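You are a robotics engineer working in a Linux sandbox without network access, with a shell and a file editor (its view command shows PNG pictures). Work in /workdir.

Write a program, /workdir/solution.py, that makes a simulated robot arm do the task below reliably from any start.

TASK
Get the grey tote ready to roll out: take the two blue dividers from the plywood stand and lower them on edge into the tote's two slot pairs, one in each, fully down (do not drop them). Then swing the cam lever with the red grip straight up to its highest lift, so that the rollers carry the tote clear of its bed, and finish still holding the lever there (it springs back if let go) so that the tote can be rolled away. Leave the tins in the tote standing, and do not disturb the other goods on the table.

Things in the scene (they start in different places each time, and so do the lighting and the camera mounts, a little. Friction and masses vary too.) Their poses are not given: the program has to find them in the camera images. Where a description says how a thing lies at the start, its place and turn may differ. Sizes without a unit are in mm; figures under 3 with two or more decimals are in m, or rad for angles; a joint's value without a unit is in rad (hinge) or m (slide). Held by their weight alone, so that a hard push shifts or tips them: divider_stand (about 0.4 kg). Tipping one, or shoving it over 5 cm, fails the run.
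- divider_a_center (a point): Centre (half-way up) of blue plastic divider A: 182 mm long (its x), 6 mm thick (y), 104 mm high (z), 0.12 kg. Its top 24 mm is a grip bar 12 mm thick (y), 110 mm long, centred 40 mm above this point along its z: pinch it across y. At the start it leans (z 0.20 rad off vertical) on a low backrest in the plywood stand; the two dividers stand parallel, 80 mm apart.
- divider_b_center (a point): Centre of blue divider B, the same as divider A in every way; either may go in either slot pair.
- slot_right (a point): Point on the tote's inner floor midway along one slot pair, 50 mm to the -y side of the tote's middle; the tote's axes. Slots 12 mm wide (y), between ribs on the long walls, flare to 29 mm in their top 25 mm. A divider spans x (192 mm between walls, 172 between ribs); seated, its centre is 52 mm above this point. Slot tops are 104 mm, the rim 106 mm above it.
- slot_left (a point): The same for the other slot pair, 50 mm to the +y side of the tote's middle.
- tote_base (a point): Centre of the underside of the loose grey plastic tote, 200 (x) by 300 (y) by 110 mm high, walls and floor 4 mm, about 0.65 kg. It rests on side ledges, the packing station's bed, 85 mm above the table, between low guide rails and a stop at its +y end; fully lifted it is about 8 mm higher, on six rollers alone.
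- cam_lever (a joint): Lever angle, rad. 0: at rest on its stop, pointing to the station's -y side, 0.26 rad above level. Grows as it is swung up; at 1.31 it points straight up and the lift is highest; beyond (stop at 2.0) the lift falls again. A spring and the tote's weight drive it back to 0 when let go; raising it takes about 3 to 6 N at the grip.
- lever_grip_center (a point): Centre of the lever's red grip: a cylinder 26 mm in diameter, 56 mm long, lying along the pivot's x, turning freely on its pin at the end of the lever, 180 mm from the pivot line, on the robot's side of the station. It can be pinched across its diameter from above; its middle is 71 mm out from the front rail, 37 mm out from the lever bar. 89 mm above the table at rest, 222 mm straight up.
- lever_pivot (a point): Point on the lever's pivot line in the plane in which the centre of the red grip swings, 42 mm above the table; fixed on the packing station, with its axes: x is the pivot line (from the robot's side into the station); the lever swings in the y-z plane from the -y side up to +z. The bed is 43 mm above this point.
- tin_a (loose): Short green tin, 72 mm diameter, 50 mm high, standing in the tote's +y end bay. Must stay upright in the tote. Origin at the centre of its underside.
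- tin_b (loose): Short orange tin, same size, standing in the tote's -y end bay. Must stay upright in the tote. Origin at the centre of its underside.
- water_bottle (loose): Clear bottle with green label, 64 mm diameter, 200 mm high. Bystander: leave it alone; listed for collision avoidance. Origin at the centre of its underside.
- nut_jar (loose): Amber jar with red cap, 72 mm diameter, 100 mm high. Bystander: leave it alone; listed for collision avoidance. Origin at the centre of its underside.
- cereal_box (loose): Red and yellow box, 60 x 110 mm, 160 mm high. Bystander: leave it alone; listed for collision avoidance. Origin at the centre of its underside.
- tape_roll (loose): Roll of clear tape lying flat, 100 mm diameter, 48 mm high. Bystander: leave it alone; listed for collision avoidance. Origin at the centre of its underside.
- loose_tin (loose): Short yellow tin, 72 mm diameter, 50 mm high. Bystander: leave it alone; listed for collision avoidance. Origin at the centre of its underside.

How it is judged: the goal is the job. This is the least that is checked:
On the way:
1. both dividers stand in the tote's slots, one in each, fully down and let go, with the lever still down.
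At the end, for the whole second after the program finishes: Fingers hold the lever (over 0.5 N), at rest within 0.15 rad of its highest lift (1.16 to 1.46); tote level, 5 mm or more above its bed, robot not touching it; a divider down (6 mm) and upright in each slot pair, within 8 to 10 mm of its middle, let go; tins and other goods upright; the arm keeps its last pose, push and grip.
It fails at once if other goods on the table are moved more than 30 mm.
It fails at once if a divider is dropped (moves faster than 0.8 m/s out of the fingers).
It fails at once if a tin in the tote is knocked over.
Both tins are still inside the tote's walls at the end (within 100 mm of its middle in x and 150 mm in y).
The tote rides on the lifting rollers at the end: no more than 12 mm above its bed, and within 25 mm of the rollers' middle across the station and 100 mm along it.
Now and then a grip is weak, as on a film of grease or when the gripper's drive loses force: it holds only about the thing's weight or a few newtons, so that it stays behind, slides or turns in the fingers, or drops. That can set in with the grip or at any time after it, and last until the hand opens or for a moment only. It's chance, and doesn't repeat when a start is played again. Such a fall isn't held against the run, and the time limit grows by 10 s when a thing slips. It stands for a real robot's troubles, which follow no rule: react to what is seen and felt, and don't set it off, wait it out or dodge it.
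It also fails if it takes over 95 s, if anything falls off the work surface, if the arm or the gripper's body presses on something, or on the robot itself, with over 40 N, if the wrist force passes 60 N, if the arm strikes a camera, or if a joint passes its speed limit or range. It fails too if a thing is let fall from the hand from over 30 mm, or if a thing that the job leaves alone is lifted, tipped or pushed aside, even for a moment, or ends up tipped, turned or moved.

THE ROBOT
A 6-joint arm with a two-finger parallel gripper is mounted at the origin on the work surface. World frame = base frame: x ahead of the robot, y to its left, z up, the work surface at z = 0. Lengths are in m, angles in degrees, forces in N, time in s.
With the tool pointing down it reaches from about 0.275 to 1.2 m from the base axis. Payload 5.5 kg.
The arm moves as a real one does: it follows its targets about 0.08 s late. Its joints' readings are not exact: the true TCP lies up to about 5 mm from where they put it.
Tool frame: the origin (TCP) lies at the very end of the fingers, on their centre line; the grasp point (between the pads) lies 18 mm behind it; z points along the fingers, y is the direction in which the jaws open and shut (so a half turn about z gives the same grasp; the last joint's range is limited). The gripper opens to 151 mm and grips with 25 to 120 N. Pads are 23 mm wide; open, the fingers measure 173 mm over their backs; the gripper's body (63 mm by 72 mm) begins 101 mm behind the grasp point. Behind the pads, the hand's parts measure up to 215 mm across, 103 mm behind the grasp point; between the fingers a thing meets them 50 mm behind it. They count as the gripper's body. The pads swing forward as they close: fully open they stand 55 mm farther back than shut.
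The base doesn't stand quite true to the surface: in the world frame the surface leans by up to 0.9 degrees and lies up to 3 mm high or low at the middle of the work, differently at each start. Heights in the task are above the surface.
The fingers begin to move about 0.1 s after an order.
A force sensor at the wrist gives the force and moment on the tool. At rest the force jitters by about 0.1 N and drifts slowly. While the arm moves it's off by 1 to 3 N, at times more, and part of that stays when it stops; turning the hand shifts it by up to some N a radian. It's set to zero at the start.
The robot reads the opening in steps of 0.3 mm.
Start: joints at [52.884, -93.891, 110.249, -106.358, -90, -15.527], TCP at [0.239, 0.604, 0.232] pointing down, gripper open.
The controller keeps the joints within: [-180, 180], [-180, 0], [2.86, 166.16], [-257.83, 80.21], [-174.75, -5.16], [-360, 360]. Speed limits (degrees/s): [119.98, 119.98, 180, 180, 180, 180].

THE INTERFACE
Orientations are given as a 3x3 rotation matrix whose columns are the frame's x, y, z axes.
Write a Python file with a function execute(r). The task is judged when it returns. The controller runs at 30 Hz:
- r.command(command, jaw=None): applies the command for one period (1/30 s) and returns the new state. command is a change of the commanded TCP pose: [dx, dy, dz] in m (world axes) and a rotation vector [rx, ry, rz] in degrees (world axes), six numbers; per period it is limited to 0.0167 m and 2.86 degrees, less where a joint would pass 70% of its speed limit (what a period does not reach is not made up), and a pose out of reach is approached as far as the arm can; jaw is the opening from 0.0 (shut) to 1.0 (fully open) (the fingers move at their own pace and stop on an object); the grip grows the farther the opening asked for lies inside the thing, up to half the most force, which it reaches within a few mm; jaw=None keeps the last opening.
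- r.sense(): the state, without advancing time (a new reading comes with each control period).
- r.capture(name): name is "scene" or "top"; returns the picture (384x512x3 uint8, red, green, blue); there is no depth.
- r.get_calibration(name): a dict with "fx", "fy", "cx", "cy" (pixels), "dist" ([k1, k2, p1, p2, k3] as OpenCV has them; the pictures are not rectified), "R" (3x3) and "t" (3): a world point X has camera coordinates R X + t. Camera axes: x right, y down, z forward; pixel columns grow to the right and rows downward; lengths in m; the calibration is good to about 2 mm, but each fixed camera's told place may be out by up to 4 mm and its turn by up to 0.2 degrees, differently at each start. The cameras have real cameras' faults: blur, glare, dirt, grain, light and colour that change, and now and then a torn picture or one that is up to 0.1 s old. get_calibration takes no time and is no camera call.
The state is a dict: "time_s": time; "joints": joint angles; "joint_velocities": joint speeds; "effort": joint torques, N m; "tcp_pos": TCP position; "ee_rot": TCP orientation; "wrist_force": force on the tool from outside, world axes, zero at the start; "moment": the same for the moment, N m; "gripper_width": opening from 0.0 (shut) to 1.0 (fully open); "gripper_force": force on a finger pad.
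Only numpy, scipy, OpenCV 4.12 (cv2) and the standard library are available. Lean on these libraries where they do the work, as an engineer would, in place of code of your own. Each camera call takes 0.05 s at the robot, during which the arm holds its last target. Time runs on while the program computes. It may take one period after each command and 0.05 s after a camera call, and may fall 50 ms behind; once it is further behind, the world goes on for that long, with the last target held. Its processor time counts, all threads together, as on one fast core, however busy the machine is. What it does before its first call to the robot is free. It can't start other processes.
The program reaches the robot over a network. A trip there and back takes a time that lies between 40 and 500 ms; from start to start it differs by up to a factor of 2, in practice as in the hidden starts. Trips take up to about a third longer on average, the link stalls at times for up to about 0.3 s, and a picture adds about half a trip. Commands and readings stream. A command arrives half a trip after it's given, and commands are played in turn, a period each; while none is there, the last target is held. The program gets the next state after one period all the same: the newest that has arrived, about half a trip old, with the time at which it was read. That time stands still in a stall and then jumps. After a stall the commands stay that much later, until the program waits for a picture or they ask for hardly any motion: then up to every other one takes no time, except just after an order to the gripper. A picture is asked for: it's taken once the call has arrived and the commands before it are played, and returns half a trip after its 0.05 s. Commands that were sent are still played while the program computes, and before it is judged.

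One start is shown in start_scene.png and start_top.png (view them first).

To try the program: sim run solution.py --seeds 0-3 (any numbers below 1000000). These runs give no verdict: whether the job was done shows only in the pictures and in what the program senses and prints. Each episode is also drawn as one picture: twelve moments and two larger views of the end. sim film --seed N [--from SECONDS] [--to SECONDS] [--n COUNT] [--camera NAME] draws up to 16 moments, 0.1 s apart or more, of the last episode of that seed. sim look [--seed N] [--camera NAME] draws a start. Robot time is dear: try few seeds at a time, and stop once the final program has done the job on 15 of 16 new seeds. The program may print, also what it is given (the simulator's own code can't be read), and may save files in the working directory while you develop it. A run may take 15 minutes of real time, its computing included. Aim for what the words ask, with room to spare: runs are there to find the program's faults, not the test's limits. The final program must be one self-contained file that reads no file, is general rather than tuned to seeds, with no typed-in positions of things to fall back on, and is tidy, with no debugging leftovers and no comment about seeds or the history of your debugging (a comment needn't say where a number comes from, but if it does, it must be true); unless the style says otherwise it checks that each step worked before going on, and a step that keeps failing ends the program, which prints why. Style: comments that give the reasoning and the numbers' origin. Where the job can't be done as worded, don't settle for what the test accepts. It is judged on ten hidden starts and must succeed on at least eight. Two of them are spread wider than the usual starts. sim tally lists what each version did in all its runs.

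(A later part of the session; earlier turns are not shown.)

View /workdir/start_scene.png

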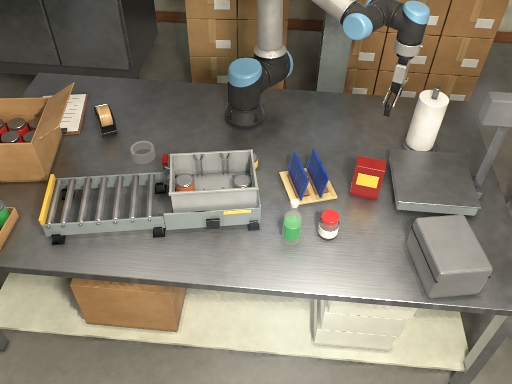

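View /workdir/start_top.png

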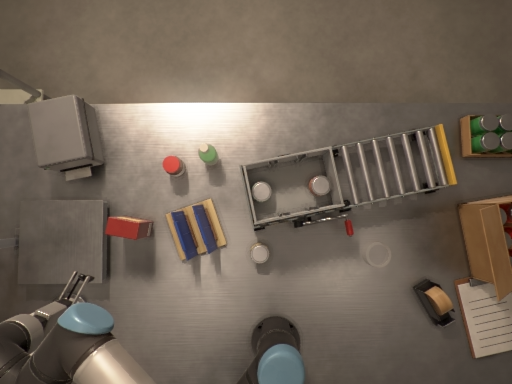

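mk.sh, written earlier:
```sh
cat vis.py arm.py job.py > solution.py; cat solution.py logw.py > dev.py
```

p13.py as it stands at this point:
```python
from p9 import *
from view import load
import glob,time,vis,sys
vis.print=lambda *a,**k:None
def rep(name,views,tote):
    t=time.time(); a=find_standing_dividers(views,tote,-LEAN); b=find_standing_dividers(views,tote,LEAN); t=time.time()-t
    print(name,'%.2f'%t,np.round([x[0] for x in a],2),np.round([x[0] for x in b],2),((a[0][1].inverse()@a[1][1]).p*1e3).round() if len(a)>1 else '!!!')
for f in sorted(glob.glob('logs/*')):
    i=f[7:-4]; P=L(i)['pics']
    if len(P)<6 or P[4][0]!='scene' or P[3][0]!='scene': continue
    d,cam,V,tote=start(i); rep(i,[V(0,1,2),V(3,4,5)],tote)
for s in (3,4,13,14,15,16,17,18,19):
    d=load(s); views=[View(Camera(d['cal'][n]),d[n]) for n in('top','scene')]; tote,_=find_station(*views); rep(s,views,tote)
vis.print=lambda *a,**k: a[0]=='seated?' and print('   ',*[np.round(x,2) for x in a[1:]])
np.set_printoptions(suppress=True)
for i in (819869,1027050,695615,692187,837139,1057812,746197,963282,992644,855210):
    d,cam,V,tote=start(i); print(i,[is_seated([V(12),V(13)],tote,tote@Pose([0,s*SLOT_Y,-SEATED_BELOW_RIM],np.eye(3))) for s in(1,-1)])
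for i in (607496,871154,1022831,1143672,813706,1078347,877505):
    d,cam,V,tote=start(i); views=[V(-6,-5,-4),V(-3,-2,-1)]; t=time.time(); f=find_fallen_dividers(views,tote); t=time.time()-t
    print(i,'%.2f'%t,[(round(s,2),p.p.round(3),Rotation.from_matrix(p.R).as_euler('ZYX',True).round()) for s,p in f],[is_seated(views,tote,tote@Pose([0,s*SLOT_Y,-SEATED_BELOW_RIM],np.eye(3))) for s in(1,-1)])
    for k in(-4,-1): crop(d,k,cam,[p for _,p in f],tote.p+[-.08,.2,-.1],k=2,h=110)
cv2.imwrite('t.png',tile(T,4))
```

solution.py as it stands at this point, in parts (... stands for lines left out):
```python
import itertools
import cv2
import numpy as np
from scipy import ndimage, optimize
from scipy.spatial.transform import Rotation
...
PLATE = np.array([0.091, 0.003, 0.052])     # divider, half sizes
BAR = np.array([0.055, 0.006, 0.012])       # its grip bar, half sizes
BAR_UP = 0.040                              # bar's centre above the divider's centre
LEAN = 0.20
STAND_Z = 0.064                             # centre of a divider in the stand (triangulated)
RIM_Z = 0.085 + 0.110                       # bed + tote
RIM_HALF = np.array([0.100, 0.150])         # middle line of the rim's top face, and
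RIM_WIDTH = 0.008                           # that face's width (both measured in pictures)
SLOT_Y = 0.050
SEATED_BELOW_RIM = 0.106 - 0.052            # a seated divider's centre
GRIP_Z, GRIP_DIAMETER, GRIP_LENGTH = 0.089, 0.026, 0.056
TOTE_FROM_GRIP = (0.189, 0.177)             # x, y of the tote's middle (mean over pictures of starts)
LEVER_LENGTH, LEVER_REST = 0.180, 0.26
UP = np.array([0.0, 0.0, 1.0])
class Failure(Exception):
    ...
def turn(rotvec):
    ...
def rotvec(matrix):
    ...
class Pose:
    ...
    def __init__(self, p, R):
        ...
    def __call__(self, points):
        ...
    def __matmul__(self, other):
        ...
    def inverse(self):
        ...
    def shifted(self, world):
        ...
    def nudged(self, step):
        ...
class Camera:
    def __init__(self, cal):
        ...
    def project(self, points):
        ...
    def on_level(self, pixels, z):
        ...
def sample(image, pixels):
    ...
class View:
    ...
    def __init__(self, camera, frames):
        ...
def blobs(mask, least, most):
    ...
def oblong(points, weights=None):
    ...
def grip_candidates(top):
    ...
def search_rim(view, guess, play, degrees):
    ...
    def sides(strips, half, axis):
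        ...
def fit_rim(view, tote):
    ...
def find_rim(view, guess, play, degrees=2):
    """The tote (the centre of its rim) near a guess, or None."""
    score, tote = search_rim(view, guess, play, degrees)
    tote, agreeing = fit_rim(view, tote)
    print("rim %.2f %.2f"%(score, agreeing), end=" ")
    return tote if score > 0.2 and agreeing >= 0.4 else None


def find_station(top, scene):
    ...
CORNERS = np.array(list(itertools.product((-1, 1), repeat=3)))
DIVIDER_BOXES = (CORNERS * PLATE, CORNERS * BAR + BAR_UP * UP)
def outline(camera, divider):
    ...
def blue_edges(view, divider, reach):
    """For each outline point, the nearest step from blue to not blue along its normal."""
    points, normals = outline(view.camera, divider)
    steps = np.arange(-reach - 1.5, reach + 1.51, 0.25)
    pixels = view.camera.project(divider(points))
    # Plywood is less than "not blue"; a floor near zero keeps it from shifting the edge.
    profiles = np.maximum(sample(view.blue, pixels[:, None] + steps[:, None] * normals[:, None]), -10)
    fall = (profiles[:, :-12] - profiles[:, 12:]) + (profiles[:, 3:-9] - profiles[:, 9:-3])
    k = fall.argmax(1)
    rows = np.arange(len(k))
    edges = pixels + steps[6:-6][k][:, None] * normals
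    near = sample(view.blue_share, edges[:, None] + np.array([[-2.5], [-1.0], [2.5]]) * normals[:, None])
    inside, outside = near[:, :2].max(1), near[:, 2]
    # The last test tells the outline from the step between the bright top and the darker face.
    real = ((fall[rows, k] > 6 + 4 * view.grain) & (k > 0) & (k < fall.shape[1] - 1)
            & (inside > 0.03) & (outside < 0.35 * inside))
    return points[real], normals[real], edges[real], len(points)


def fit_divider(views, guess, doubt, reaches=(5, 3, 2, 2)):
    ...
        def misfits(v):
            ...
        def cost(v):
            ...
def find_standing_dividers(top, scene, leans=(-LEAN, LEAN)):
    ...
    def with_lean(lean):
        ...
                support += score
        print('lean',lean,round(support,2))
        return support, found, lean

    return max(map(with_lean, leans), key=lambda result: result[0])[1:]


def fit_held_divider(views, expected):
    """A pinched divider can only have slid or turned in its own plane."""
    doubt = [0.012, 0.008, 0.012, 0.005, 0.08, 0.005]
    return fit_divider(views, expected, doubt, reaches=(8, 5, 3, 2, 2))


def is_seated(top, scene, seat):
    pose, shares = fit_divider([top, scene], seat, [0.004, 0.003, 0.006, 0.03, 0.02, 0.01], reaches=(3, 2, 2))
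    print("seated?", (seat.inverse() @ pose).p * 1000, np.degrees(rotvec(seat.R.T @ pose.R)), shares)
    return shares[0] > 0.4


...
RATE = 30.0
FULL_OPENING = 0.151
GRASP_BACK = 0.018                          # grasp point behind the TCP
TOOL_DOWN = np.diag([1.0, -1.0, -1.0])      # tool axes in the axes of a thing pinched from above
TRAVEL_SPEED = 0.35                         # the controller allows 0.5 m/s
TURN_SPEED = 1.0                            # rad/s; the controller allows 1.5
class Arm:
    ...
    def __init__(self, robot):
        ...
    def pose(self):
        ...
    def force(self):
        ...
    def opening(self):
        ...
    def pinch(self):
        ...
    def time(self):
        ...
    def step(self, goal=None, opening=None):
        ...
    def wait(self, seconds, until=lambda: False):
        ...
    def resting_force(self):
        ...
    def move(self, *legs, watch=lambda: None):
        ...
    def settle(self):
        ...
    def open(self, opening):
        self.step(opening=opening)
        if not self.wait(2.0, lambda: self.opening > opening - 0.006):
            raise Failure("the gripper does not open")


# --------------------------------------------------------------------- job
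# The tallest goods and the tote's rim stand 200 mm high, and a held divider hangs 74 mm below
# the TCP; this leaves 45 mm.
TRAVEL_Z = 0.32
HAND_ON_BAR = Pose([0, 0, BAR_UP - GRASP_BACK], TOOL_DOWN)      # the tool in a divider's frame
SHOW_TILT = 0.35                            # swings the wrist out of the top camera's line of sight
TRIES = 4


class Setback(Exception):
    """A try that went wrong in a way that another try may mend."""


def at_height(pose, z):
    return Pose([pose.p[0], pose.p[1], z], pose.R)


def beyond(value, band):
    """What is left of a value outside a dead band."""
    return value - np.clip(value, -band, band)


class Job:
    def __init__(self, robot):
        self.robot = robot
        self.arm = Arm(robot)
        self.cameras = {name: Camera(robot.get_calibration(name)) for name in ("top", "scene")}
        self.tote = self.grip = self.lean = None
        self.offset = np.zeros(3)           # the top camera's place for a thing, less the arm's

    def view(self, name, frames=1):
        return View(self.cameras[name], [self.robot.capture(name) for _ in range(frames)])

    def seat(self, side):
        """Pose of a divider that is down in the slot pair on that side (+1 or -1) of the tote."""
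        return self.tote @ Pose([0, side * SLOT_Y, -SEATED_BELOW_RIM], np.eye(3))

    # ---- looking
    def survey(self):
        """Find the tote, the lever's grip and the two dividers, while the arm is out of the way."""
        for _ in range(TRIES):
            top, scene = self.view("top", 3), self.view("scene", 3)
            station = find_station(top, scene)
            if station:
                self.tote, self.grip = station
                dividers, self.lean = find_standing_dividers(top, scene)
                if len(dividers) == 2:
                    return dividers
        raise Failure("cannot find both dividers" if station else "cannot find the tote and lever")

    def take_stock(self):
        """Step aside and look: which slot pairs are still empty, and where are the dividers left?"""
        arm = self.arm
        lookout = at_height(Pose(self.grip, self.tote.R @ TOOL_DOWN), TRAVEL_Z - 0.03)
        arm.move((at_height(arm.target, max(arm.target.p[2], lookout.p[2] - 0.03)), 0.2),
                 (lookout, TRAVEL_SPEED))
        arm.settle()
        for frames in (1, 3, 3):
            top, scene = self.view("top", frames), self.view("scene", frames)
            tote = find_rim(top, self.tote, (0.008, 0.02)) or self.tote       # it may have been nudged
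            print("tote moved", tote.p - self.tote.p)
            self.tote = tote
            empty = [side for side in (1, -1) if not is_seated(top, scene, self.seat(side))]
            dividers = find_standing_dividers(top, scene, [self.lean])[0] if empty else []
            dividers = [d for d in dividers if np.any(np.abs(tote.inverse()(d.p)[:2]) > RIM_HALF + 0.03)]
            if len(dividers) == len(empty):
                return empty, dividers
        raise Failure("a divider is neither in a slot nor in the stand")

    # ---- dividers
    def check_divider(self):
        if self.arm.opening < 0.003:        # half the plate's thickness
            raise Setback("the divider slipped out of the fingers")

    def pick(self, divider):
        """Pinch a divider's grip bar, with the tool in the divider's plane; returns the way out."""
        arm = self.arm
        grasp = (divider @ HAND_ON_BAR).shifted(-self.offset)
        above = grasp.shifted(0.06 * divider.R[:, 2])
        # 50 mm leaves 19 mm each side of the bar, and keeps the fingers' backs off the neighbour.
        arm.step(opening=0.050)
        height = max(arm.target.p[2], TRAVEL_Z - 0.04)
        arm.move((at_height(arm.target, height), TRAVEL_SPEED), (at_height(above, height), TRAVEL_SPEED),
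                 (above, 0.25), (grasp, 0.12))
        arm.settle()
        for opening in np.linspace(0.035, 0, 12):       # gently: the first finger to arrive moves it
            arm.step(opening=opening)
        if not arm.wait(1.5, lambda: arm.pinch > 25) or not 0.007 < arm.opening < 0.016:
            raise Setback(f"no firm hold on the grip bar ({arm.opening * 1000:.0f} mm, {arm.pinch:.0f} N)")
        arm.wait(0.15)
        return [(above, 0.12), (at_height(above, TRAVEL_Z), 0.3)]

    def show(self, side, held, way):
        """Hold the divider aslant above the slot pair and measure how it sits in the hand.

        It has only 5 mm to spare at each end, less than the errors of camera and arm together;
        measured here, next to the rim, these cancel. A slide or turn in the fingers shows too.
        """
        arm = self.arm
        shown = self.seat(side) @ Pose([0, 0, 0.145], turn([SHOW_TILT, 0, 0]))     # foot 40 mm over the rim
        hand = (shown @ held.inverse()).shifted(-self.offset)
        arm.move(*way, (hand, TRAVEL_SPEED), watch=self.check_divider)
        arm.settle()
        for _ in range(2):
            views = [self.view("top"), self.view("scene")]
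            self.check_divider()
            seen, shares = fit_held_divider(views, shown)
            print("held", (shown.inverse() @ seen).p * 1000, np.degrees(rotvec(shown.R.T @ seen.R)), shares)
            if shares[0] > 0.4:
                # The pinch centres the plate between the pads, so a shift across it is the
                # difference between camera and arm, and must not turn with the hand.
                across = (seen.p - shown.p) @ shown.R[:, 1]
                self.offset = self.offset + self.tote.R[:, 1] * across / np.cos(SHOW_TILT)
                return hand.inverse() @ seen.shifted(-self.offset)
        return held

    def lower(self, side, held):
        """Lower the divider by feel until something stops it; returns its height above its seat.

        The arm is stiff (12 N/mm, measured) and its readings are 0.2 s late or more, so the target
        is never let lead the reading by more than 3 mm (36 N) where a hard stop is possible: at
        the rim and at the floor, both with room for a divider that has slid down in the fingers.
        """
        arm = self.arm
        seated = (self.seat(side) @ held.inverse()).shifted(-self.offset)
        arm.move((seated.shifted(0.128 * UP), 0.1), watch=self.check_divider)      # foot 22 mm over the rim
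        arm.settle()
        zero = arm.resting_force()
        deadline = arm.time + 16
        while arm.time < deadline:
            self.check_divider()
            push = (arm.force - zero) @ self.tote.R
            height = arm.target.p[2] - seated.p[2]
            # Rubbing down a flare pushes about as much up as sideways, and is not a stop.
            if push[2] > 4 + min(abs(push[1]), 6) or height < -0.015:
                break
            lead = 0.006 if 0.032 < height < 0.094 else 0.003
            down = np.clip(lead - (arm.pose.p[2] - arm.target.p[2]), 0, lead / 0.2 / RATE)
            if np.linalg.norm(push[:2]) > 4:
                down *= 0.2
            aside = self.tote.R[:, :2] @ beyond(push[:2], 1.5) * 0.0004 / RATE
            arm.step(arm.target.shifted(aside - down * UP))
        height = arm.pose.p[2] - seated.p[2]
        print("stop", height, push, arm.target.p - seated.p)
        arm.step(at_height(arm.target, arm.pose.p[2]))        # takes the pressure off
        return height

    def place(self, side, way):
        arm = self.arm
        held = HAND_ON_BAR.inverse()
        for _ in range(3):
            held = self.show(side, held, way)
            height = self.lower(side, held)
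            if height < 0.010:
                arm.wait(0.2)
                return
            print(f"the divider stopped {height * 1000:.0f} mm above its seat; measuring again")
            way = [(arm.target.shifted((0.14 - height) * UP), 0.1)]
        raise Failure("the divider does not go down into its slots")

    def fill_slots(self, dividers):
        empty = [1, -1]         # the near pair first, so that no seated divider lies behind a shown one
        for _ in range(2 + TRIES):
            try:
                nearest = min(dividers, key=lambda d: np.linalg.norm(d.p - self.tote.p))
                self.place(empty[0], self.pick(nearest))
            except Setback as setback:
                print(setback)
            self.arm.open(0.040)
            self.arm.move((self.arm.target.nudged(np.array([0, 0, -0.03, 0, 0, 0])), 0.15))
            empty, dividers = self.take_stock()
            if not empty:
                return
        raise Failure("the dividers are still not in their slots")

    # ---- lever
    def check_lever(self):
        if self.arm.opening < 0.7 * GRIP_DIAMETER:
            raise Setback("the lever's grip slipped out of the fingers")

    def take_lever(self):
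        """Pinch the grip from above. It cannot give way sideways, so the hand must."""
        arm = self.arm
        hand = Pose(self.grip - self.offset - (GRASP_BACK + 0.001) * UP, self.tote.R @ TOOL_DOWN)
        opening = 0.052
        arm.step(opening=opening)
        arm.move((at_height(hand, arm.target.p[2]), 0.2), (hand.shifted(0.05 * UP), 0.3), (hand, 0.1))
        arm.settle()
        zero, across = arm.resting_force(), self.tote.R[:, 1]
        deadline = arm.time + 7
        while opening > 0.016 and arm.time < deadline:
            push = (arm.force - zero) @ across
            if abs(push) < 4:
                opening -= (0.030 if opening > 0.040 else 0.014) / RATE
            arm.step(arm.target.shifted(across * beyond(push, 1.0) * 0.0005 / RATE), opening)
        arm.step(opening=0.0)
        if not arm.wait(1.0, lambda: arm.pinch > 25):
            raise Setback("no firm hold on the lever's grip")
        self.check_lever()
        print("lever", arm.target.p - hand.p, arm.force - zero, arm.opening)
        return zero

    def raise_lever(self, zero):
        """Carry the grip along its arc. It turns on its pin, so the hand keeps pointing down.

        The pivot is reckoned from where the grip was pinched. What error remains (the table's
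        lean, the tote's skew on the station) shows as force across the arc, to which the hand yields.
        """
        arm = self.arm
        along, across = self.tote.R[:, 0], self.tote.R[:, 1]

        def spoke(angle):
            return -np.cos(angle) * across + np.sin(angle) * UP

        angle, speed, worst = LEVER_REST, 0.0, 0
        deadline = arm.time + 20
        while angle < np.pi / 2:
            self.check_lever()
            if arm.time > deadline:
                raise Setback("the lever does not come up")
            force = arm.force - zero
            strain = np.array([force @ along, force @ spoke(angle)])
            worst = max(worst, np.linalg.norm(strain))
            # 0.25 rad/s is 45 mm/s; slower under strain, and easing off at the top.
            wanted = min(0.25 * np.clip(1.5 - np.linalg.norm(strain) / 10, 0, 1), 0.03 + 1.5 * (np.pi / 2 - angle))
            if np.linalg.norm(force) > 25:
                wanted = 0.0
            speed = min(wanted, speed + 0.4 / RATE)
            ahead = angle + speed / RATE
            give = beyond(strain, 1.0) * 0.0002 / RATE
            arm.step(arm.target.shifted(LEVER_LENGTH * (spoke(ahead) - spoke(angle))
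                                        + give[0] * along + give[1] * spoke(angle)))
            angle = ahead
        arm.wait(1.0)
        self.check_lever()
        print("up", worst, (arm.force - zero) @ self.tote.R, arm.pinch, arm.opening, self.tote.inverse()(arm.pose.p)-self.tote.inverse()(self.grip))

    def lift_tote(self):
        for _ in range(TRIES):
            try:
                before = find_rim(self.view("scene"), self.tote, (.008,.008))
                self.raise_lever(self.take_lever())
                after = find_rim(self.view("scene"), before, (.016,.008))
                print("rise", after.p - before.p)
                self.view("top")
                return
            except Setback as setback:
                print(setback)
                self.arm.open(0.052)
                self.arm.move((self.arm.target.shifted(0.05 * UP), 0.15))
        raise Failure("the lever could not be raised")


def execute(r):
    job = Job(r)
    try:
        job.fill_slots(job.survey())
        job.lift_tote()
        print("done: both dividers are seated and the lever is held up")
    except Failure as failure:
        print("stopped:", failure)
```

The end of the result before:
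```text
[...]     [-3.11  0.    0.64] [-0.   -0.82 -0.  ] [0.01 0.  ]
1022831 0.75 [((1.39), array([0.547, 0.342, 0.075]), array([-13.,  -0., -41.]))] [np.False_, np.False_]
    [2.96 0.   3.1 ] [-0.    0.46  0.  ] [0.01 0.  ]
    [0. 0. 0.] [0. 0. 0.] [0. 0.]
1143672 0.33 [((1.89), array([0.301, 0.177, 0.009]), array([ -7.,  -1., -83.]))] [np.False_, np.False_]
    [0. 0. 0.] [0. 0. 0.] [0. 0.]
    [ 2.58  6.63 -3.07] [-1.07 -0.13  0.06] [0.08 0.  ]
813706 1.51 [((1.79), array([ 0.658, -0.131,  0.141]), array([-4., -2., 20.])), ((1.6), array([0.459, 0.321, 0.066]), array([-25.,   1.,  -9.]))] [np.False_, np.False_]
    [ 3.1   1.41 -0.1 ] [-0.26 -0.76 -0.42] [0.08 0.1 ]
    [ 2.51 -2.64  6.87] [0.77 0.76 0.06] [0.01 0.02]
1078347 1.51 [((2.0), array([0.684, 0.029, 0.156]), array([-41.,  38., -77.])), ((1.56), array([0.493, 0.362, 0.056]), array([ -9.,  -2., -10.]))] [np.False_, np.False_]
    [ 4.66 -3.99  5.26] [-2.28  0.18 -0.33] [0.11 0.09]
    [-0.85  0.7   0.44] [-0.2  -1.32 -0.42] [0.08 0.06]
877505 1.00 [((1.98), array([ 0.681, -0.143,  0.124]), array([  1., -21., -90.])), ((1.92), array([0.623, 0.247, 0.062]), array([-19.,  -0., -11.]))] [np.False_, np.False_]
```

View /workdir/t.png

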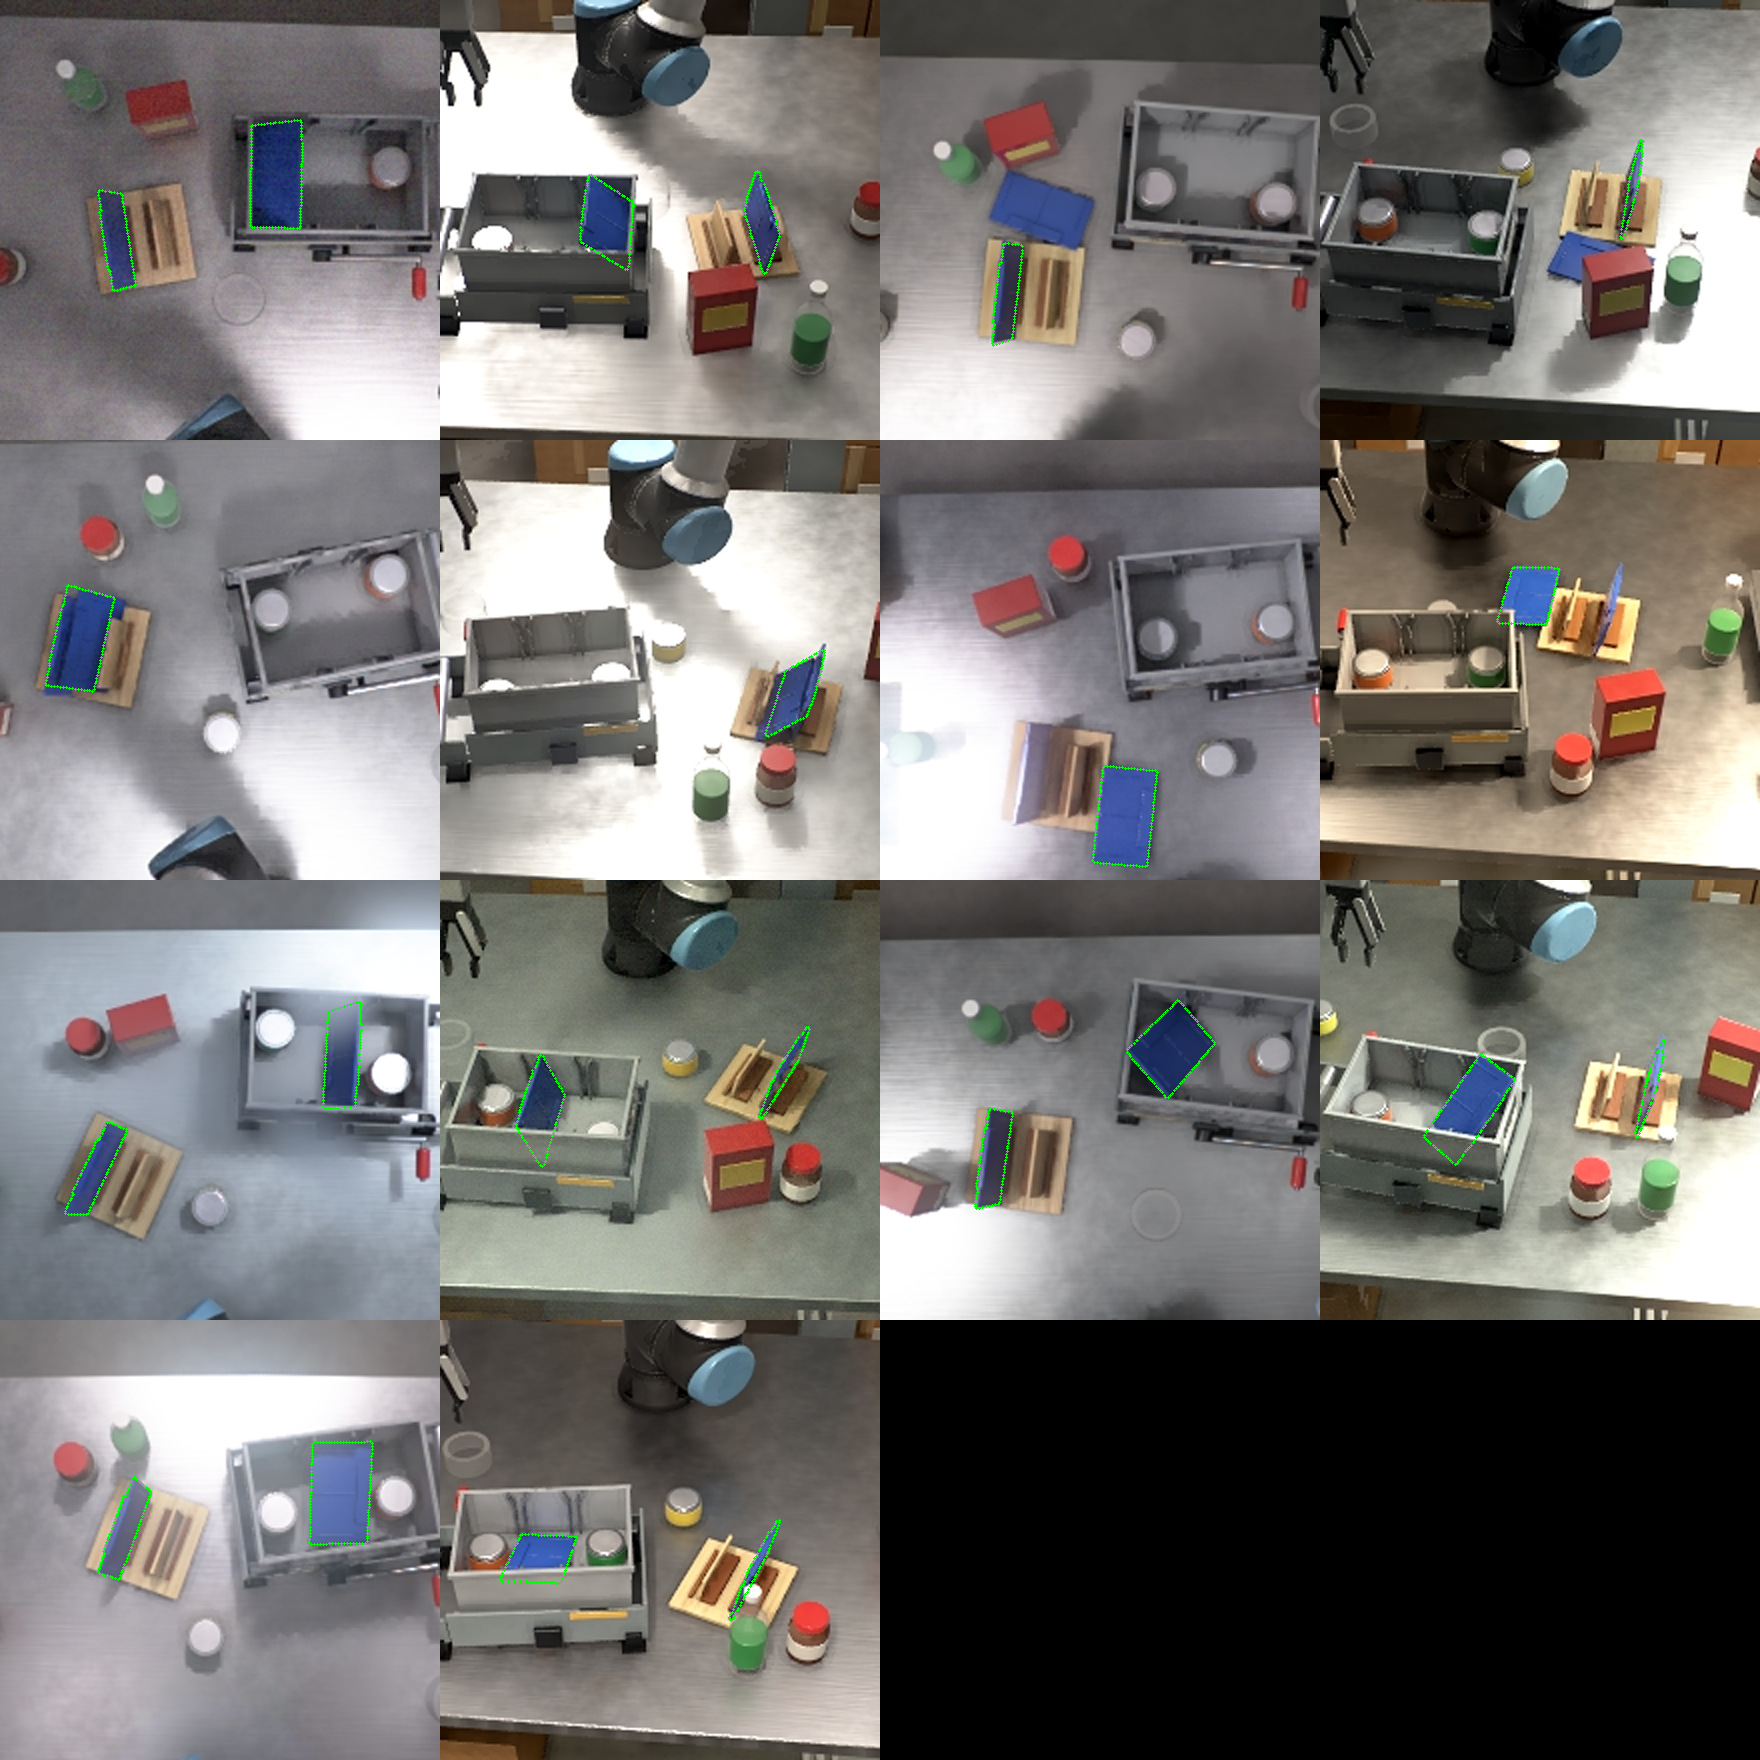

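```bash
cd /workdir; python3 - <<'E'
s=open('vis.py').read()
s=s.replace('    print("rim %.2f %.2f"%(score, agreeing), end=" ")\n','').replace("outside < 0.35 * inside","outside < 0.5 * inside")
i=s.index("def is_seated")
s=s[:i]+'''def is_seated(views, tote, seat, felt):
    """Whether a divider stands in this slot pair, all the way down. Touch tells the height better
    than the cameras, so if it was `felt` to reach the floor, they need only show it to be there."""
    pose, shares = fit_divider(views, tote, seat, [0.004, 0.004, 0.008, 0.04, 0.04, 0.01], (3, 2, 2))
    if felt:
        return shares.sum() > 0.45
    _, across, up = seat.inverse()(pose.p)
    return shares.sum() > 0.8 and abs(across) < 0.010 and up < 0.006
'''
s='''"""Stand two dividers in a tote's slots, then raise the cam lever and hold it.

1. Find the tote's rim, the lever's grip and the dividers by fitting their known shapes to the
   pictures of both cameras.
2. For each divider: pinch its grip bar, show it to the cameras just above its slots, lower it by
   feel to the floor, let go, and look whether it is there. After a slip, find it and try again.
3. Pinch the lever's grip and carry it along its arc, yielding to any force across the arc.

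A divider that falls flat cannot be pinched by its bar from above; the program then says so and stops.
"""
'''+s
open('vis.py','w').write(s)

s=open('job.py').read()
i=s.index("class Job:")
s=s[:i]+'''class Job:
    def __init__(self, robot):
        self.robot = robot
        self.arm = Arm(robot)
        self.cameras = {name: Camera(robot.get_calibration(name)) for name in ("top", "scene")}
        self.tote = self.grip = self.lean = None
        self.standing = []                  # dividers in the stand, as last seen
        self.empty = [1, -1]                # slot pairs to fill, by their side of the tote's middle
        self.felt = set()                   # slot pairs in which a divider was felt to reach the floor
        self.offset = np.zeros(3)           # the cameras' place for a thing, less the arm's

    def seat(self, side):
        """Pose of a divider that is down in the slot pair on that side (+1 or -1) of the tote."""
        return self.tote @ Pose([0, side * SLOT_Y, -SEATED_BELOW_RIM], np.eye(3))

    # ---- looking
    def view(self, name, frames=1):
        return View(self.cameras[name], [self.robot.capture(name) for _ in range(frames)])

    def views(self, frames=1):
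        return [self.view("top", frames), self.view("scene", frames)]

    def step_aside(self):
        """Go up and over the lever's grip, where the arm hides neither the tote nor the stand."""
        arm = self.arm
        lookout = at_height(Pose(self.grip, self.tote.R @ TOOL_DOWN), EMPTY_Z)
        arm.move((at_height(arm.target, max(arm.target.p[2], EMPTY_Z)), 0.25), (lookout, TRAVEL_SPEED))
        arm.settle()

    def survey(self):
        """Find the tote, the lever's grip and the two dividers."""
        for _ in range(TRIES):
            views = self.views(3)
            station = find_station(*views)
            if station:
                self.tote, self.grip = station
                break
        else:
            raise Failure("cannot find the tote and the lever's grip")
        for _ in range(TRIES):
            # From above, a glossy divider can pass for one that leans the other way. They led to
            # +y in every start I saw, so the other side has to win clearly.
            found = {lean: find_standing_dividers(views, self.tote, lean)[:2] for lean in (-LEAN, LEAN)}
            support = {lean: sum(score for score, _ in fits) for lean, fits in found.items()}
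            self.lean = LEAN if support[LEAN] > max(1.3 * support[-LEAN], 2.4) else -LEAN
            self.standing = [pose for _, pose in found[self.lean]]
            if len(self.standing) == 2:
                return
            self.step_aside()
            views = self.views(3)
        raise Failure("cannot find both dividers")

    def take_stock(self):
        """See which slot pairs are still empty and what stands in the stand; returns any dividers
        that have fallen elsewhere and whose grip bar can be reached."""
        self.step_aside()
        for frames in (1, 3):               # a single picture may be torn
            views = self.views(frames)
            self.tote = find_rim(views[0], self.tote, (0.008, 0.02)) or self.tote     # it is loose
            self.empty = [side for side in (1, -1)
                          if not is_seated(views, self.tote, self.seat(side), side in self.felt)]
            fits = find_standing_dividers(views, self.tote, self.lean, self.standing) if self.empty else []
            standing = [pose for _, pose in fits[:len(self.empty)]]
            if len(standing) == len(self.empty):
                self.standing = standing
                return []
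        self.standing = standing
        known = standing + [self.seat(side) for side in (1, -1) if side not in self.empty]
        return [pose for _, pose in find_fallen_dividers(views, self.tote)
                if pose.R[2, 2] > np.cos(MOST_LEAN)
                and all(np.linalg.norm(pose.p - other.p) > 0.025 for other in known)]

    # ---- dividers
    def check_divider(self):
        if self.arm.opening < PLATE[1]:
            raise Setback("the divider slipped out of the fingers")

    def pick(self, divider, speed):
        """Pinch a divider's grip bar, coming in at `speed`; returns the legs of the way out."""
        arm = self.arm
        # The tool lies in the divider's plane, unless that would lay the hand among the goods.
        lean = np.arctan2(divider.R[2, 1], divider.R[2, 2])
        bar = divider @ Pose(BAR_UP * UP, turn([-beyond(lean, MOST_TILT), 0, 0]))
        grasp = (bar @ Pose(-GRASP_BACK * UP, TOOL_DOWN)).shifted(-self.offset)
        above = grasp.shifted(0.06 * bar.R[:, 2])
        zero = arm.force

        def check_way():
            if np.linalg.norm(arm.force - zero) > 12:       # moving and turning alone make a few N
                raise Setback("the hand met something on its way to the divider")

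        # 50 mm leaves 19 mm each side of the bar, and keeps the fingers' backs off the neighbour.
        arm.step(opening=0.050)
        arm.move((at_height(arm.target, EMPTY_Z), TRAVEL_SPEED), (at_height(above, EMPTY_Z), TRAVEL_SPEED),
                 (above, 2 * speed), (grasp, speed), watch=check_way)
        arm.settle()
        for _ in range(2):
            for opening in np.linspace(0.035, 0, 12):       # gently: the first finger to arrive moves it
                arm.step(opening=opening)
            firm = arm.wait(1.2, lambda: arm.pinch > 15)
            arm.wait(0.15)                                  # the pinch takes that long to build up
            if firm and 0.006 < arm.opening < 0.020:        # the 12 mm bar, less the pads' give, or askew
                return [(above, 0.12), (at_height(above, CARRY_Z), 0.3)]
            arm.open(0.040)
        raise Setback("no firm hold on the divider's grip bar")

    def show(self, side, held, way):
        """Bring the divider aslant above its slots and measure its pose in the hand.

        It has only 5 mm to spare at each end, less than the errors of camera and arm together;
        measured here, next to the rim, these cancel. A slide or turn in the fingers shows too.
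        """
        arm = self.arm
        shown = self.seat(side) @ Pose(SHOW_UP * UP, turn([SHOW_TILT, 0, 0]))
        hand = (shown @ held.inverse()).shifted(-self.offset)
        arm.move(*way, (hand, TRAVEL_SPEED), watch=self.check_divider)
        arm.settle()
        for _ in range(3):
            seen, shares = fit_held_divider(self.views(), self.tote, shown)
            self.check_divider()
            if shares[0] > 0.4 and shares.sum() > 0.8:
                # The pinch centres the plate between the pads, so a shift across it is the
                # difference between cameras and arm, and must not turn with the hand.
                across = (seen.p - shown.p) @ shown.R[:, 1]
                self.offset = self.offset + self.tote.R[:, 1] * across / np.cos(SHOW_TILT)
                return hand.inverse() @ seen.shifted(-self.offset)
        if shares.sum() < 0.3 and arm.pinch < 5:
            raise Setback("the divider is neither seen nor felt in the hand")
        return held                         # felt but poorly seen: the lowering is guarded in any case

    def lower(self, side, held, aim):
        """Lower the divider, `aim` along the tote's x off the middle, until something stops it.
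        Returns its height above its seat.

        The arm is stiff (12 N/mm, measured) and its readings are 0.2 s late or more, so the target
        may lead the reading by only 3 mm (36 N) where a hard stop is possible: at the rim and at
        the floor, both with room for a divider that has slid down in the fingers.
        """
        arm = self.arm
        seated = (self.seat(side) @ held.inverse()).shifted(aim * self.tote.R[:, 0] - self.offset)
        arm.move((seated.shifted(0.128 * UP), 0.1), watch=self.check_divider)      # foot 22 mm over the rim
        arm.settle()
        zero = arm.resting_force()
        deadline = arm.time + 18            # it takes about 7 s
        while arm.time < deadline:
            self.check_divider()
            push = (arm.force - zero) @ self.tote.R
            height = arm.target.p[2] - seated.p[2]
            # Rubbing down a flare pushes about as much up as sideways, and is not a stop.
            if push[2] > 4 + min(abs(push[1]), 6) or height < -0.015:
                break
            lead = 0.006 if 0.032 < height < 0.094 else 0.003
            down = np.clip(lead - (arm.pose.p[2] - arm.target.p[2]), 0, lead / 0.2 / RATE)
            if np.linalg.norm(push[:2]) > 4:
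                down *= 0.2                 # time for the hand to give way
            aside = self.tote.R[:, :2] @ beyond(push[:2], 1.5) * YIELD / RATE
            arm.step(arm.target.shifted(aside - down * UP))
        arm.step(at_height(arm.target, arm.pose.p[2]))        # takes the pressure off
        return arm.target.p[2] - seated.p[2]

    def place(self, side, way):
        """Set the held divider down in a slot pair; the fingers are still shut afterwards."""
        arm = self.arm
        held = HAND_ON_BAR.inverse()
        for aim in (0, 0.003, -0.003):      # all within the 5 mm to spare, should the measure be biased
            held = self.show(side, held, way)
            height = self.lower(side, held, aim)
            if height < 0.008:              # the floor was felt within 4 mm of the measure in trials
                arm.wait(0.2)
                if height > -0.012:
                    self.felt.add(side)
                return
            print(f"the divider stopped {height * 1000:.0f} mm above its seat; measuring again")
            way = [(arm.target.shifted((SHOW_UP - height) * UP), 0.1)]
        raise Failure("the divider does not go down into its slots")

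    def fill_slots(self):
        arm, fallen = self.arm, []
        for _ in range(2 + TRIES):
            # One that fell into the tote is in the way and goes first; one that fell by the stand
            # may lean on its neighbour and goes last. The way in to a fallen one is unknown: slowly.
            choices = ([(pose, 0.03) for pose in fallen if in_tote(self.tote, pose.p)]
                       + [(pose, 0.12) for pose in sorted(self.standing, key=lambda d: d.p[1])]
                       + [(pose, 0.03) for pose in fallen])
            if not choices:
                raise Failure("a divider lies where its grip bar cannot be reached")
            try:
                # The +y pair is filled first, so that no seated divider lies behind a shown one.
                self.place(self.empty[0], self.pick(*choices[0]))
            except Setback as setback:
                print(setback)
            arm.open(0.040)
            arm.move((arm.target.shifted(-0.03 * arm.target.R[:, 2]), 0.15))
            fallen = self.take_stock()
            if not self.empty:
                return
        raise Failure("the dividers are still not in their slots")

    # ---- lever
    def take_lever(self):
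        """Pinch the grip from above; it cannot give way sideways, so the hand must.
        Returns the wrist's zero."""
        arm = self.arm
        hand = Pose(self.grip - self.offset - GRASP_BACK * UP, self.tote.R @ TOOL_DOWN)
        opening = 2 * GRIP_DIAMETER         # 13 mm each side, more than camera and arm can be out
        arm.step(opening=opening)
        arm.move((at_height(hand, arm.target.p[2]), 0.2), (hand.shifted(0.05 * UP), 0.3), (hand, 0.1))
        arm.settle()
        zero, across = arm.resting_force(), self.tote.R[:, 1]
        deadline = arm.time + 8
        while opening > GRIP_DIAMETER - 0.010:
            if arm.time > deadline:
                raise Setback("the hand does not centre on the lever's grip")
            push = (arm.force - zero) @ across
            if abs(push) < 4:               # closing pauses while one finger presses alone
                opening -= (0.030 if opening > 0.040 else 0.014) / RATE
            arm.step(arm.target.shifted(across * beyond(push, 1.0) * YIELD / RATE), opening)
        arm.step(opening=0.0)
        if not arm.wait(1.0, lambda: arm.pinch > 15) or arm.opening < 0.6 * GRIP_DIAMETER:
            raise Setback("no firm hold on the lever's grip")
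        return zero

    def raise_lever(self, zero):
        """Carry the grip along its arc. It turns on its pin, so the hand keeps pointing down.

        The pivot is reckoned from where the grip was pinched. What error remains (the table's
        lean, the tote's skew on the station) shows as force across the arc, to which the hand yields.
        """
        arm = self.arm
        along, across = self.tote.R[:, 0], self.tote.R[:, 1]
        last_felt = arm.time

        def spoke(angle):
            return -np.cos(angle) * across + np.sin(angle) * UP

        def lost():
            # Fingers whose drive has failed do not shut on the empty place; they just feel nothing.
            nonlocal last_felt
            if arm.pinch > 1:
                last_felt = arm.time
            return arm.opening < 0.6 * GRIP_DIAMETER or arm.time > last_felt + 0.5

        angle, speed = LEVER_REST, 0.0
        deadline = arm.time + 20            # it takes about 6 s
        while angle < np.pi / 2 and not lost():
            if arm.time > deadline:
                raise Setback("the lever does not come up")
            force = arm.force - zero
            strain = np.array([force @ along, force @ spoke(angle)])
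            # 0.25 rad/s (45 mm/s) below 5 N of strain, falling to a halt at 15 N, or at 25 N in all.
            allowed = np.clip(min(1.5 - np.linalg.norm(strain) / 10, 2.5 - np.linalg.norm(force) / 10), 0, 1)
            speed = min(0.25 * allowed, speed + 0.4 / RATE, 0.03 + 1.5 * (np.pi / 2 - angle))     # soft ends
            ahead = angle + speed / RATE
            give = beyond(strain, 1.0) * YIELD / 2 / RATE     # at the top the spoke is the stiff way
            arm.step(arm.target.shifted(LEVER_LENGTH * (spoke(ahead) - spoke(angle))
                                        + give[0] * along + give[1] * spoke(angle)))
            angle = ahead
        if arm.wait(0.8, lost):             # lets the arm catch up and come to rest
            raise Setback("the lever's grip slipped out of the fingers")

    def check_lift(self):
        """Measure the tote's rise in the scene camera, to which it looks like a shift away."""
        for frames in (1, 3):
            scene = self.view("scene", frames)
            rim = find_rim(scene, self.tote.shifted(0.004 * UP), (0.02, 0.02))
            if rim:
                # Follow the rim's ray to where it passes over the place that the tote had.
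                ray = rim.p - scene.camera.centre
                rise = rim.p[2] - self.tote.p[2] + (self.tote.p - rim.p)[0] * ray[2] / ray[0]
                if rise > 0.004:
                    return rise
        raise Failure("the lever is held up, but the tote is not seen to have risen")

    def lift_tote(self):
        for _ in range(TRIES):
            try:
                self.raise_lever(self.take_lever())
                return self.check_lift()
            except Setback as setback:
                print(setback)
                self.arm.open(2 * GRIP_DIAMETER)
                self.arm.move((self.arm.target.shifted(0.05 * UP), 0.15))
        raise Failure("the lever could not be raised")


def execute(r):
    job = Job(r)
    try:
        job.survey()
        job.fill_slots()
        rise = job.lift_tote()
        print(f"done: both dividers are seated, the lever is held, the tote rose {rise * 1000:.1f} mm")
    except Failure as failure:
        print("stopped:", failure)
'''
i=s.index("# The tallest goods"); j=s.index("class Setback")
s=s[:i]+'''# The tallest goods and the tote's rim stand 200 mm high; a held divider hangs 74 mm below the TCP.
EMPTY_Z, CARRY_Z = 0.28, 0.32               # TCP heights for travel, empty and with a divider
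HAND_ON_BAR = Pose([0, 0, BAR_UP - GRASP_BACK], TOOL_DOWN)      # the tool in a divider's frame
SHOW_UP = 0.145                             # over its seat: the divider's foot is 40 mm above the rim
SHOW_TILT = 0.35                            # swings the wrist out of the top camera's line of sight
MOST_TILT = 0.5                             # of the tool, for a fallen divider
MOST_LEAN = 0.95                            # of a divider: the pinch sets the rest straight
# m/s per N. Against the hand's 6 N/mm sideways (measured) this takes up an error in about 0.4 s,
# twice the usual delay of the readings; much faster would make it swing.
YIELD = 0.0004
TRIES = 4


'''+s[j:]
s=s.replace("They led to\n            # +y in every start I saw, so the other side has to win clearly.","Their\n            # usual lean is to +y, so the other side has to win clearly (a perfect pair scores 4).")
open('job.py','w').write(s)
E
cat > spy.py <<'E'

def _spy(owner,name,fmt):
    f=getattr(owner,name) if owner else globals()[name]
    def g(*a,**k):
        out=f(*a,**k); print(name,*fmt(a,out)); return out
    setattr(owner,name,g) if owner else globals().__setitem__(name,g)
_spy(None,'fit_held_divider',lambda a,o:((a[2].inverse()(o[0].p)*1e3).round(1),np.degrees(rotvec(a[2].R.T@o[0].R)).round(1),o[1].round(2)))
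_spy(Job,'lower',lambda a,o:(round(o*1e3,1),a[0].arm.force.round(1)))
_spy(Job,'take_stock',lambda a,o:(a[0].empty,len(a[0].standing),[(p.p.round(3),Rotation.from_matrix(p.R).as_euler('ZYX',True).round()) for p in o]))
_spy(Job,'raise_lever',lambda a,o:('angle~%.2f'%(np.pi/2-LEVER_REST+(a[0].tote.R[:,1]@(a[0].arm.pose.p-a[0].p0)-.174)/.18),((a[0].arm.force-a[1])@a[0].tote.R).round(1),round(a[0].arm.pinch)))
_spy(Job,'take_lever',lambda a,o:(setattr(a[0],'p0',a[0].arm.pose.p) or '',))
E
echo 'cat vis.py arm.py job.py > solution.py; cat solution.py logw.py spy.py > dev.py' > mk.sh; sh mk.sh
sed -i 's/for s in(1,-1)\])/for s in(1,-1)])/; s/np.eye(3))) for s in/np.eye(3)),False) for s in/g' p13.py; python3 p13.py | sed 's/np.float64//g' | awk 'NR<=40{printf "%s | ",$0; if(NR%2==0)print ""} NR>40' | cut -c1-170
(cat dev.py; echo "TIMES=[.6,.8,1.0,1.3,1.8,2.4,3.0,3.8,4.6,5.5]"; cat drop.py) > devd.py; sim run devd.py --seeds 31,35,39 | cut -c1-170;  sim run dev.py --seeds 26,32 | cut -c1-170
```

```text
1004068 0.51 [1.74 1.59] [0.9] [13. 78. 12.] | 1007023 0.32 [1.4  1.06] [1.1  0.95] [-2. 78. 11.] | 
1022831 0.34 [1.88 1.76 0.84] [0.9  0.87 0.86] [-7. 79. 15.] | 1027050 0.41 [1.73 1.49] [1.   0.89] [ 1. 78. 16.] | 
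1047204 0.28 [1.96 1.82] [] [-9. 78. 14.] | 1057812 0.83 [1.77 1.26] [1.31 0.92] [ 3. 78. 15.] | 
1078347 0.39 [1.64 1.62] [0.97 0.95] [ -4. -79. -13.] | 1143672 0.43 [1.82 1.49] [0.95] [ 8. 78. 14.] | 
572410 0.56 [1.91 1.84] [0.85] [-10.  79.  14.] | 576258 0.12 [1.97 1.9 ] [0.84 0.81] [-11.  78.  15.] | 
605051 0.42 [1.59 1.54] [0.93 0.81] [-11. -78. -16.] | 607496 0.39 [1.96 1.84] [0.86 0.86] [  5. -78. -16.] | 
692187 0.50 [1.75 1.53] [] [  6. -78. -17.] | 695615 0.64 [1.57 1.13] [0.95 0.9 ] [ 6. 77. 14.] | 
697272 0.14 [1.94 1.72] [0.84 0.81] [-5. 79. 14.] | 727620 0.37 [1.95 1.36] [] [ 8. 78. 14.] | 
746197 0.19 [1.99 1.97] [0.86 0.85] [14. 78. 15.] | 772697 0.25 [1.79 1.39] [0.89 0.83] [ 3. 78. 16.] | 
813706 0.41 [1.61 1.61] [0.84 0.81] [  8. -77. -16.] | 819869 0.27 [1.83 1.71] [0.93 0.88] [10. 78. 15.] | 
837139 0.26 [1.44 1.34] [1.08 0.96] [-9. 78. 15.] | 840814 0.32 [1.58 1.34] [0.93 0.85] [ 9. 79. 14.] | 
855210 0.23 [1.98 1.92] [0.86 0.81] [-6. 78. 15.] | 867925 0.54 [1.59 1.41] [0.97] [  3. -78. -17.] | 
871154 0.60 [1.89 1.65] [1.14] [-3. 78. 15.] | 877505 0.34 [1.92 1.65] [0.98 0.87] [  1. -78. -17.] | 
897845 0.60 [1.8  1.62] [1.11 1.1 ] [-12.  78.  11.] | 943258 0.36 [1.95 1.81] [] [  6. -78. -15.] | 
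963282 1.11 [1.8  1.38] [0.96 0.92] [-4. 77. 15.] | 987487 0.21 [1.93 1.45] [] [13. 79. 14.] | 
992644 0.16 [1.96 1.83] [0.85] [ 2. 78. 16.] | 3 0.51 [1.6  1.54] [1.31 1.3 ] [ -4. -77. -14.] | 
4 0.38 [1.86 1.65] [0.91 0.9 ] [ 12. -79. -14.] | 13 0.58 [1.87 1.76] [] [ 5. 78. 13.] | 
14 0.32 [1.77 1.63] [0.89] [  1. -79. -14.] | 15 0.14 [1.72 1.53] [0.89 0.82] [10. 79. 14.] | 
16 0.16 [1.93 1.53] [] [-9. 79. 15.] | 17 1.22 [1.52 1.47] [1.26] [ -3. -77. -17.] | 
18 0.68 [1.77 1.69] [0.9 0.9] [-4. 78. 18.] | 19 0.78 [1.86 1.36] [0.87 0.81] [ 6. 78. 16.] | 
819869 [np.True_, np.True_]
1027050 [np.True_, np.True_]
695615 [np.True_, np.True_]
692187 [np.True_, np.True_]
837139 [np.True_, np.True_]
1057812 [np.False_, np.True_]
746197 [np.True_, np.True_]
963282 [np.True_, np.True_]
992644 [np.True_, np.True_]
855210 [np.True_, np.True_]
607496 1.21 [((2.0), array([0.614, 0.042, 0.171]), array([ 1., -4., 49.])), ((1.98), array([0.499, 0.331, 0.067]), array([ 11.,  -1., -10.]))] [np.False_, np.False_]
871154 1.21 [((1.69), array([0.482, 0.26 , 0.061]), array([-5., -2., -9.]))] [np.False_, np.False_]
1022831 0.67 [((1.42), array([0.547, 0.342, 0.075]), array([-13.,  -0., -41.]))] [np.False_, np.False_]
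1143672 0.28 [((1.89), array([0.301, 0.177, 0.009]), array([ -7.,  -1., -83.]))] [np.False_, np.False_]
813706 1.23 [((1.79), array([ 0.657, -0.131,  0.141]), array([-4., -2., 20.])), ((1.61), array([0.459, 0.321, 0.067]), array([-25.,   1.,  -9.]))] [np.False_, np.False_]
1078347 1.19 [((2.0), array([0.685, 0.029, 0.157]), array([-41.,  38., -76.])), ((1.58), array([0.494, 0.362, 0.056]), array([ -9.,  -2., -10.]))] [np.False_, np.False_]
877505 0.86 [((1.98), array([ 0.681, -0.143,  0.124]), array([  1., -21., -90.])), ((1.92), array([0.623, 0.247, 0.062]), array([-19.,  -0., -12.]))] [np.False_, np.False
seed 31: ran (49.13 s, 4.03 s of it while the program computed)
  peaks (forces smoothed over 0.04 s; joint_speed as a share of its limit): {'wrist_N': 49.62, 'joint_speed': 0.5}
  printed:
    10.7 fit_held_divider [-1.4  0.8 -1.9] [-0.5 -1.   0.3] [0.96 0.84]
    DROP at 3.0 [ 0.6155 -0.0206  0.3066]
    11.4 the divider slipped out of the fingers
    17.7 take_stock [1, -1] 1 [(array([0.616, 0.042, 0.17 ]), array([ 1., -4., 49.]))]
    24.6 fit_held_divider [ 1.6  0.1 -4.7] [-0.1 -4.3  0.1] [0.96 0.86]
    30.5 lower 49.3 [-3.7 -0.7 11.9]
    30.5 the divider stopped 49 mm above its seat; measuring again
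    32.9 fit_held_divider [-0.3  0.4  1.6] [-0.1 -0.3  0. ] [0.93 0.9 ]
    39.2 lower 51.4 [-3.5 -0.1 11.7]
    39.2 the divider stopped 51 mm above its seat; measuring again
    41.5 fit_held_divider [ 0.2 -0.  -0.4] [-0.1 -0.   0.1] [0.94 0.88]
    47.7 lower 51.0 [-3.4 -0.3 12.3]
    47.7 the divider stopped 51 mm above its seat; measuring again
    47.7 stopped: the divider does not go down into its slots
    log 607496
seed 35: ran (73.21 s, 5.06 s of it while the program computed)
  peaks (forces smoothed over 0.04 s; joint_speed as a share of its limit): {'wrist_N': 28.59, 'joint_speed': 0.44}
  printed:
    DROP at 0.8 [0.5245 0.2952 0.1187]
    7.8 the divider slipped out of the fingers
    14.5 take_stock [1, -1] 1 [(array([0.532, 0.311, 0.06 ]), array([-12.,  -0.,  33.]))]
    22.3 fit_held_divider [3.3 1.1 2.1] [-1.  -0.   0.3] [0.94 0.82]
    30.3 lower 2.1 [-4.8  0.3 17.3]
    36.5 take_stock [-1] 0 [(array([0.533, 0.314, 0.061]), array([-12.,  -0.,  33.]))]
    47.3 fit_held_divider [-0.2  2.5  0.2] [ 0.5 -0.4  0.2] [0.9  0.81]
    55.3 lower 1.9 [-4.3  2.1 15.2]
    58.6 take_stock [] 0 []
    64.5 take_lever 
    71.6 raise_lever angle~1.31 [ 1.6 -3.2  1.8] 61
    71.8 done: both dividers are seated, the lever is held, the tote rose 7.4 mm
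    log 1022831
seed 39: ran (73.22 s, 12.22 s of it while the program computed)
  peaks (forces smoothed over 0.04 s; joint_speed as a share of its limit): {'wrist_N': 55.39, 'joint_speed': 0.43}
  printed:
    DROP at 3.0 [ 0.6552 -0.0624  0.3071]
    9.1 fit_held_divider [  7.2 -16.  -36.4] [-0.1 -1.6 -0.3] [0.69 0.64]
    9.5 the divider slipped out of the fingers
    15.5 take_stock [1, -1] 1 [(array([ 0.657, -0.136,  0.138]), array([-7., -0., 19.]))]
    22.0 no firm hold on the divider's grip bar
    27.6 take_stock [1, -1] 1 [(array([ 0.658, -0.129,  0.137]), array([-7., -1., 30.]))]
    34.8 no firm hold on the divider's grip bar
    40.5 take_stock [1, -1] 1 [(array([ 0.658, -0.123,  0.132]), array([-6., -2., 42.]))]
    47.3 no firm hold on the divider's grip bar
    53.1 take_stock [1, -1] 1 [(array([ 0.669, -0.116,  0.137]), array([-3.,  0., 43.]))]
    56.8 the hand met something on its way to the divider
    62.5 take_stock [1, -1] 1 [(array([ 0.668, -0.108,  0.134]), array([-3., -0., 45.]))]
    66.3 the hand met something on its way to the divider
    71.8 take_stock [1, -1] 1 [(array([ 0.666, -0.104,  0.132]), array([-2., -1., 45.]))]
    71.8 stopped: the dividers are still not in their slots
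    log 813706
seed 31 drawn, picture: /workdir/pics/film_56_31.png
seed 35 drawn, picture: /workdir/pics/film_56_35.png
seed 39 drawn, picture: /workdir/pics/film_56_39.png
3 run
seed 26: ran (54.11 s, 1.1 s of it while the program computed)
  peaks (forces smoothed over 0.04 s; joint_speed as a share of its limit): {'wrist_N': 29.29, 'joint_speed': 0.46}
  printed:
    8.4 fit_held_divider [-1.   2.9 -2.1] [-1.  -0.3  0.5] [0.91 0.83]
    17.0 lower 2.0 [-5.5 -0.1 18.4]
    20.6 take_stock [-1] 1 []
    28.5 fit_held_divider [-0.8 -0.1 -0.5] [-0.7 -0.   0.6] [0.91 0.85]
    37.7 lower 0.3 [-4.   0.1 11.9]
    40.9 take_stock [] 0 []
    45.4 take_lever 
    52.5 raise_lever angle~1.31 [-1.6 -3.  -1.3] 61
    52.7 done: both dividers are seated, the lever is held, the tote rose 7.2 mm
    log 840814
seed 32: ran (54.29 s, 0.9 s of it while the program computed)
  peaks (forces smoothed over 0.04 s; joint_speed as a share of its limit): {'wrist_N': 31.28, 'joint_speed': 0.47}
  printed:
    8.5 fit_held_divider [ 2.7  8.1 -2.6] [-0.8 -0.9  0.3] [0.91 0.89]
    18.1 lower 5.4 [-3.3  0.5  7.2]
    22.0 take_stock [-1] 1 []
    29.8 fit_held_divider [ 6.4 -0.7  6.2] [-1.1 -0.5  0.4] [0.96 0.87]
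    37.7 lower 3.0 [-5.9  1.1 17. ]
    41.1 take_stock [] 0 []
    45.5 take_lever 
    52.7 raise_lever angle~1.31 [ 0.9 -3.2  0.6] 61
    52.9 done: both dividers are seated, the lever is held, the tote rose 7.8 mm
    log 1007023
seed 26 drawn, picture: /workdir/pics/film_58_26.png
seed 32 drawn, picture: /workdir/pics/film_58_32.png
2 run
```

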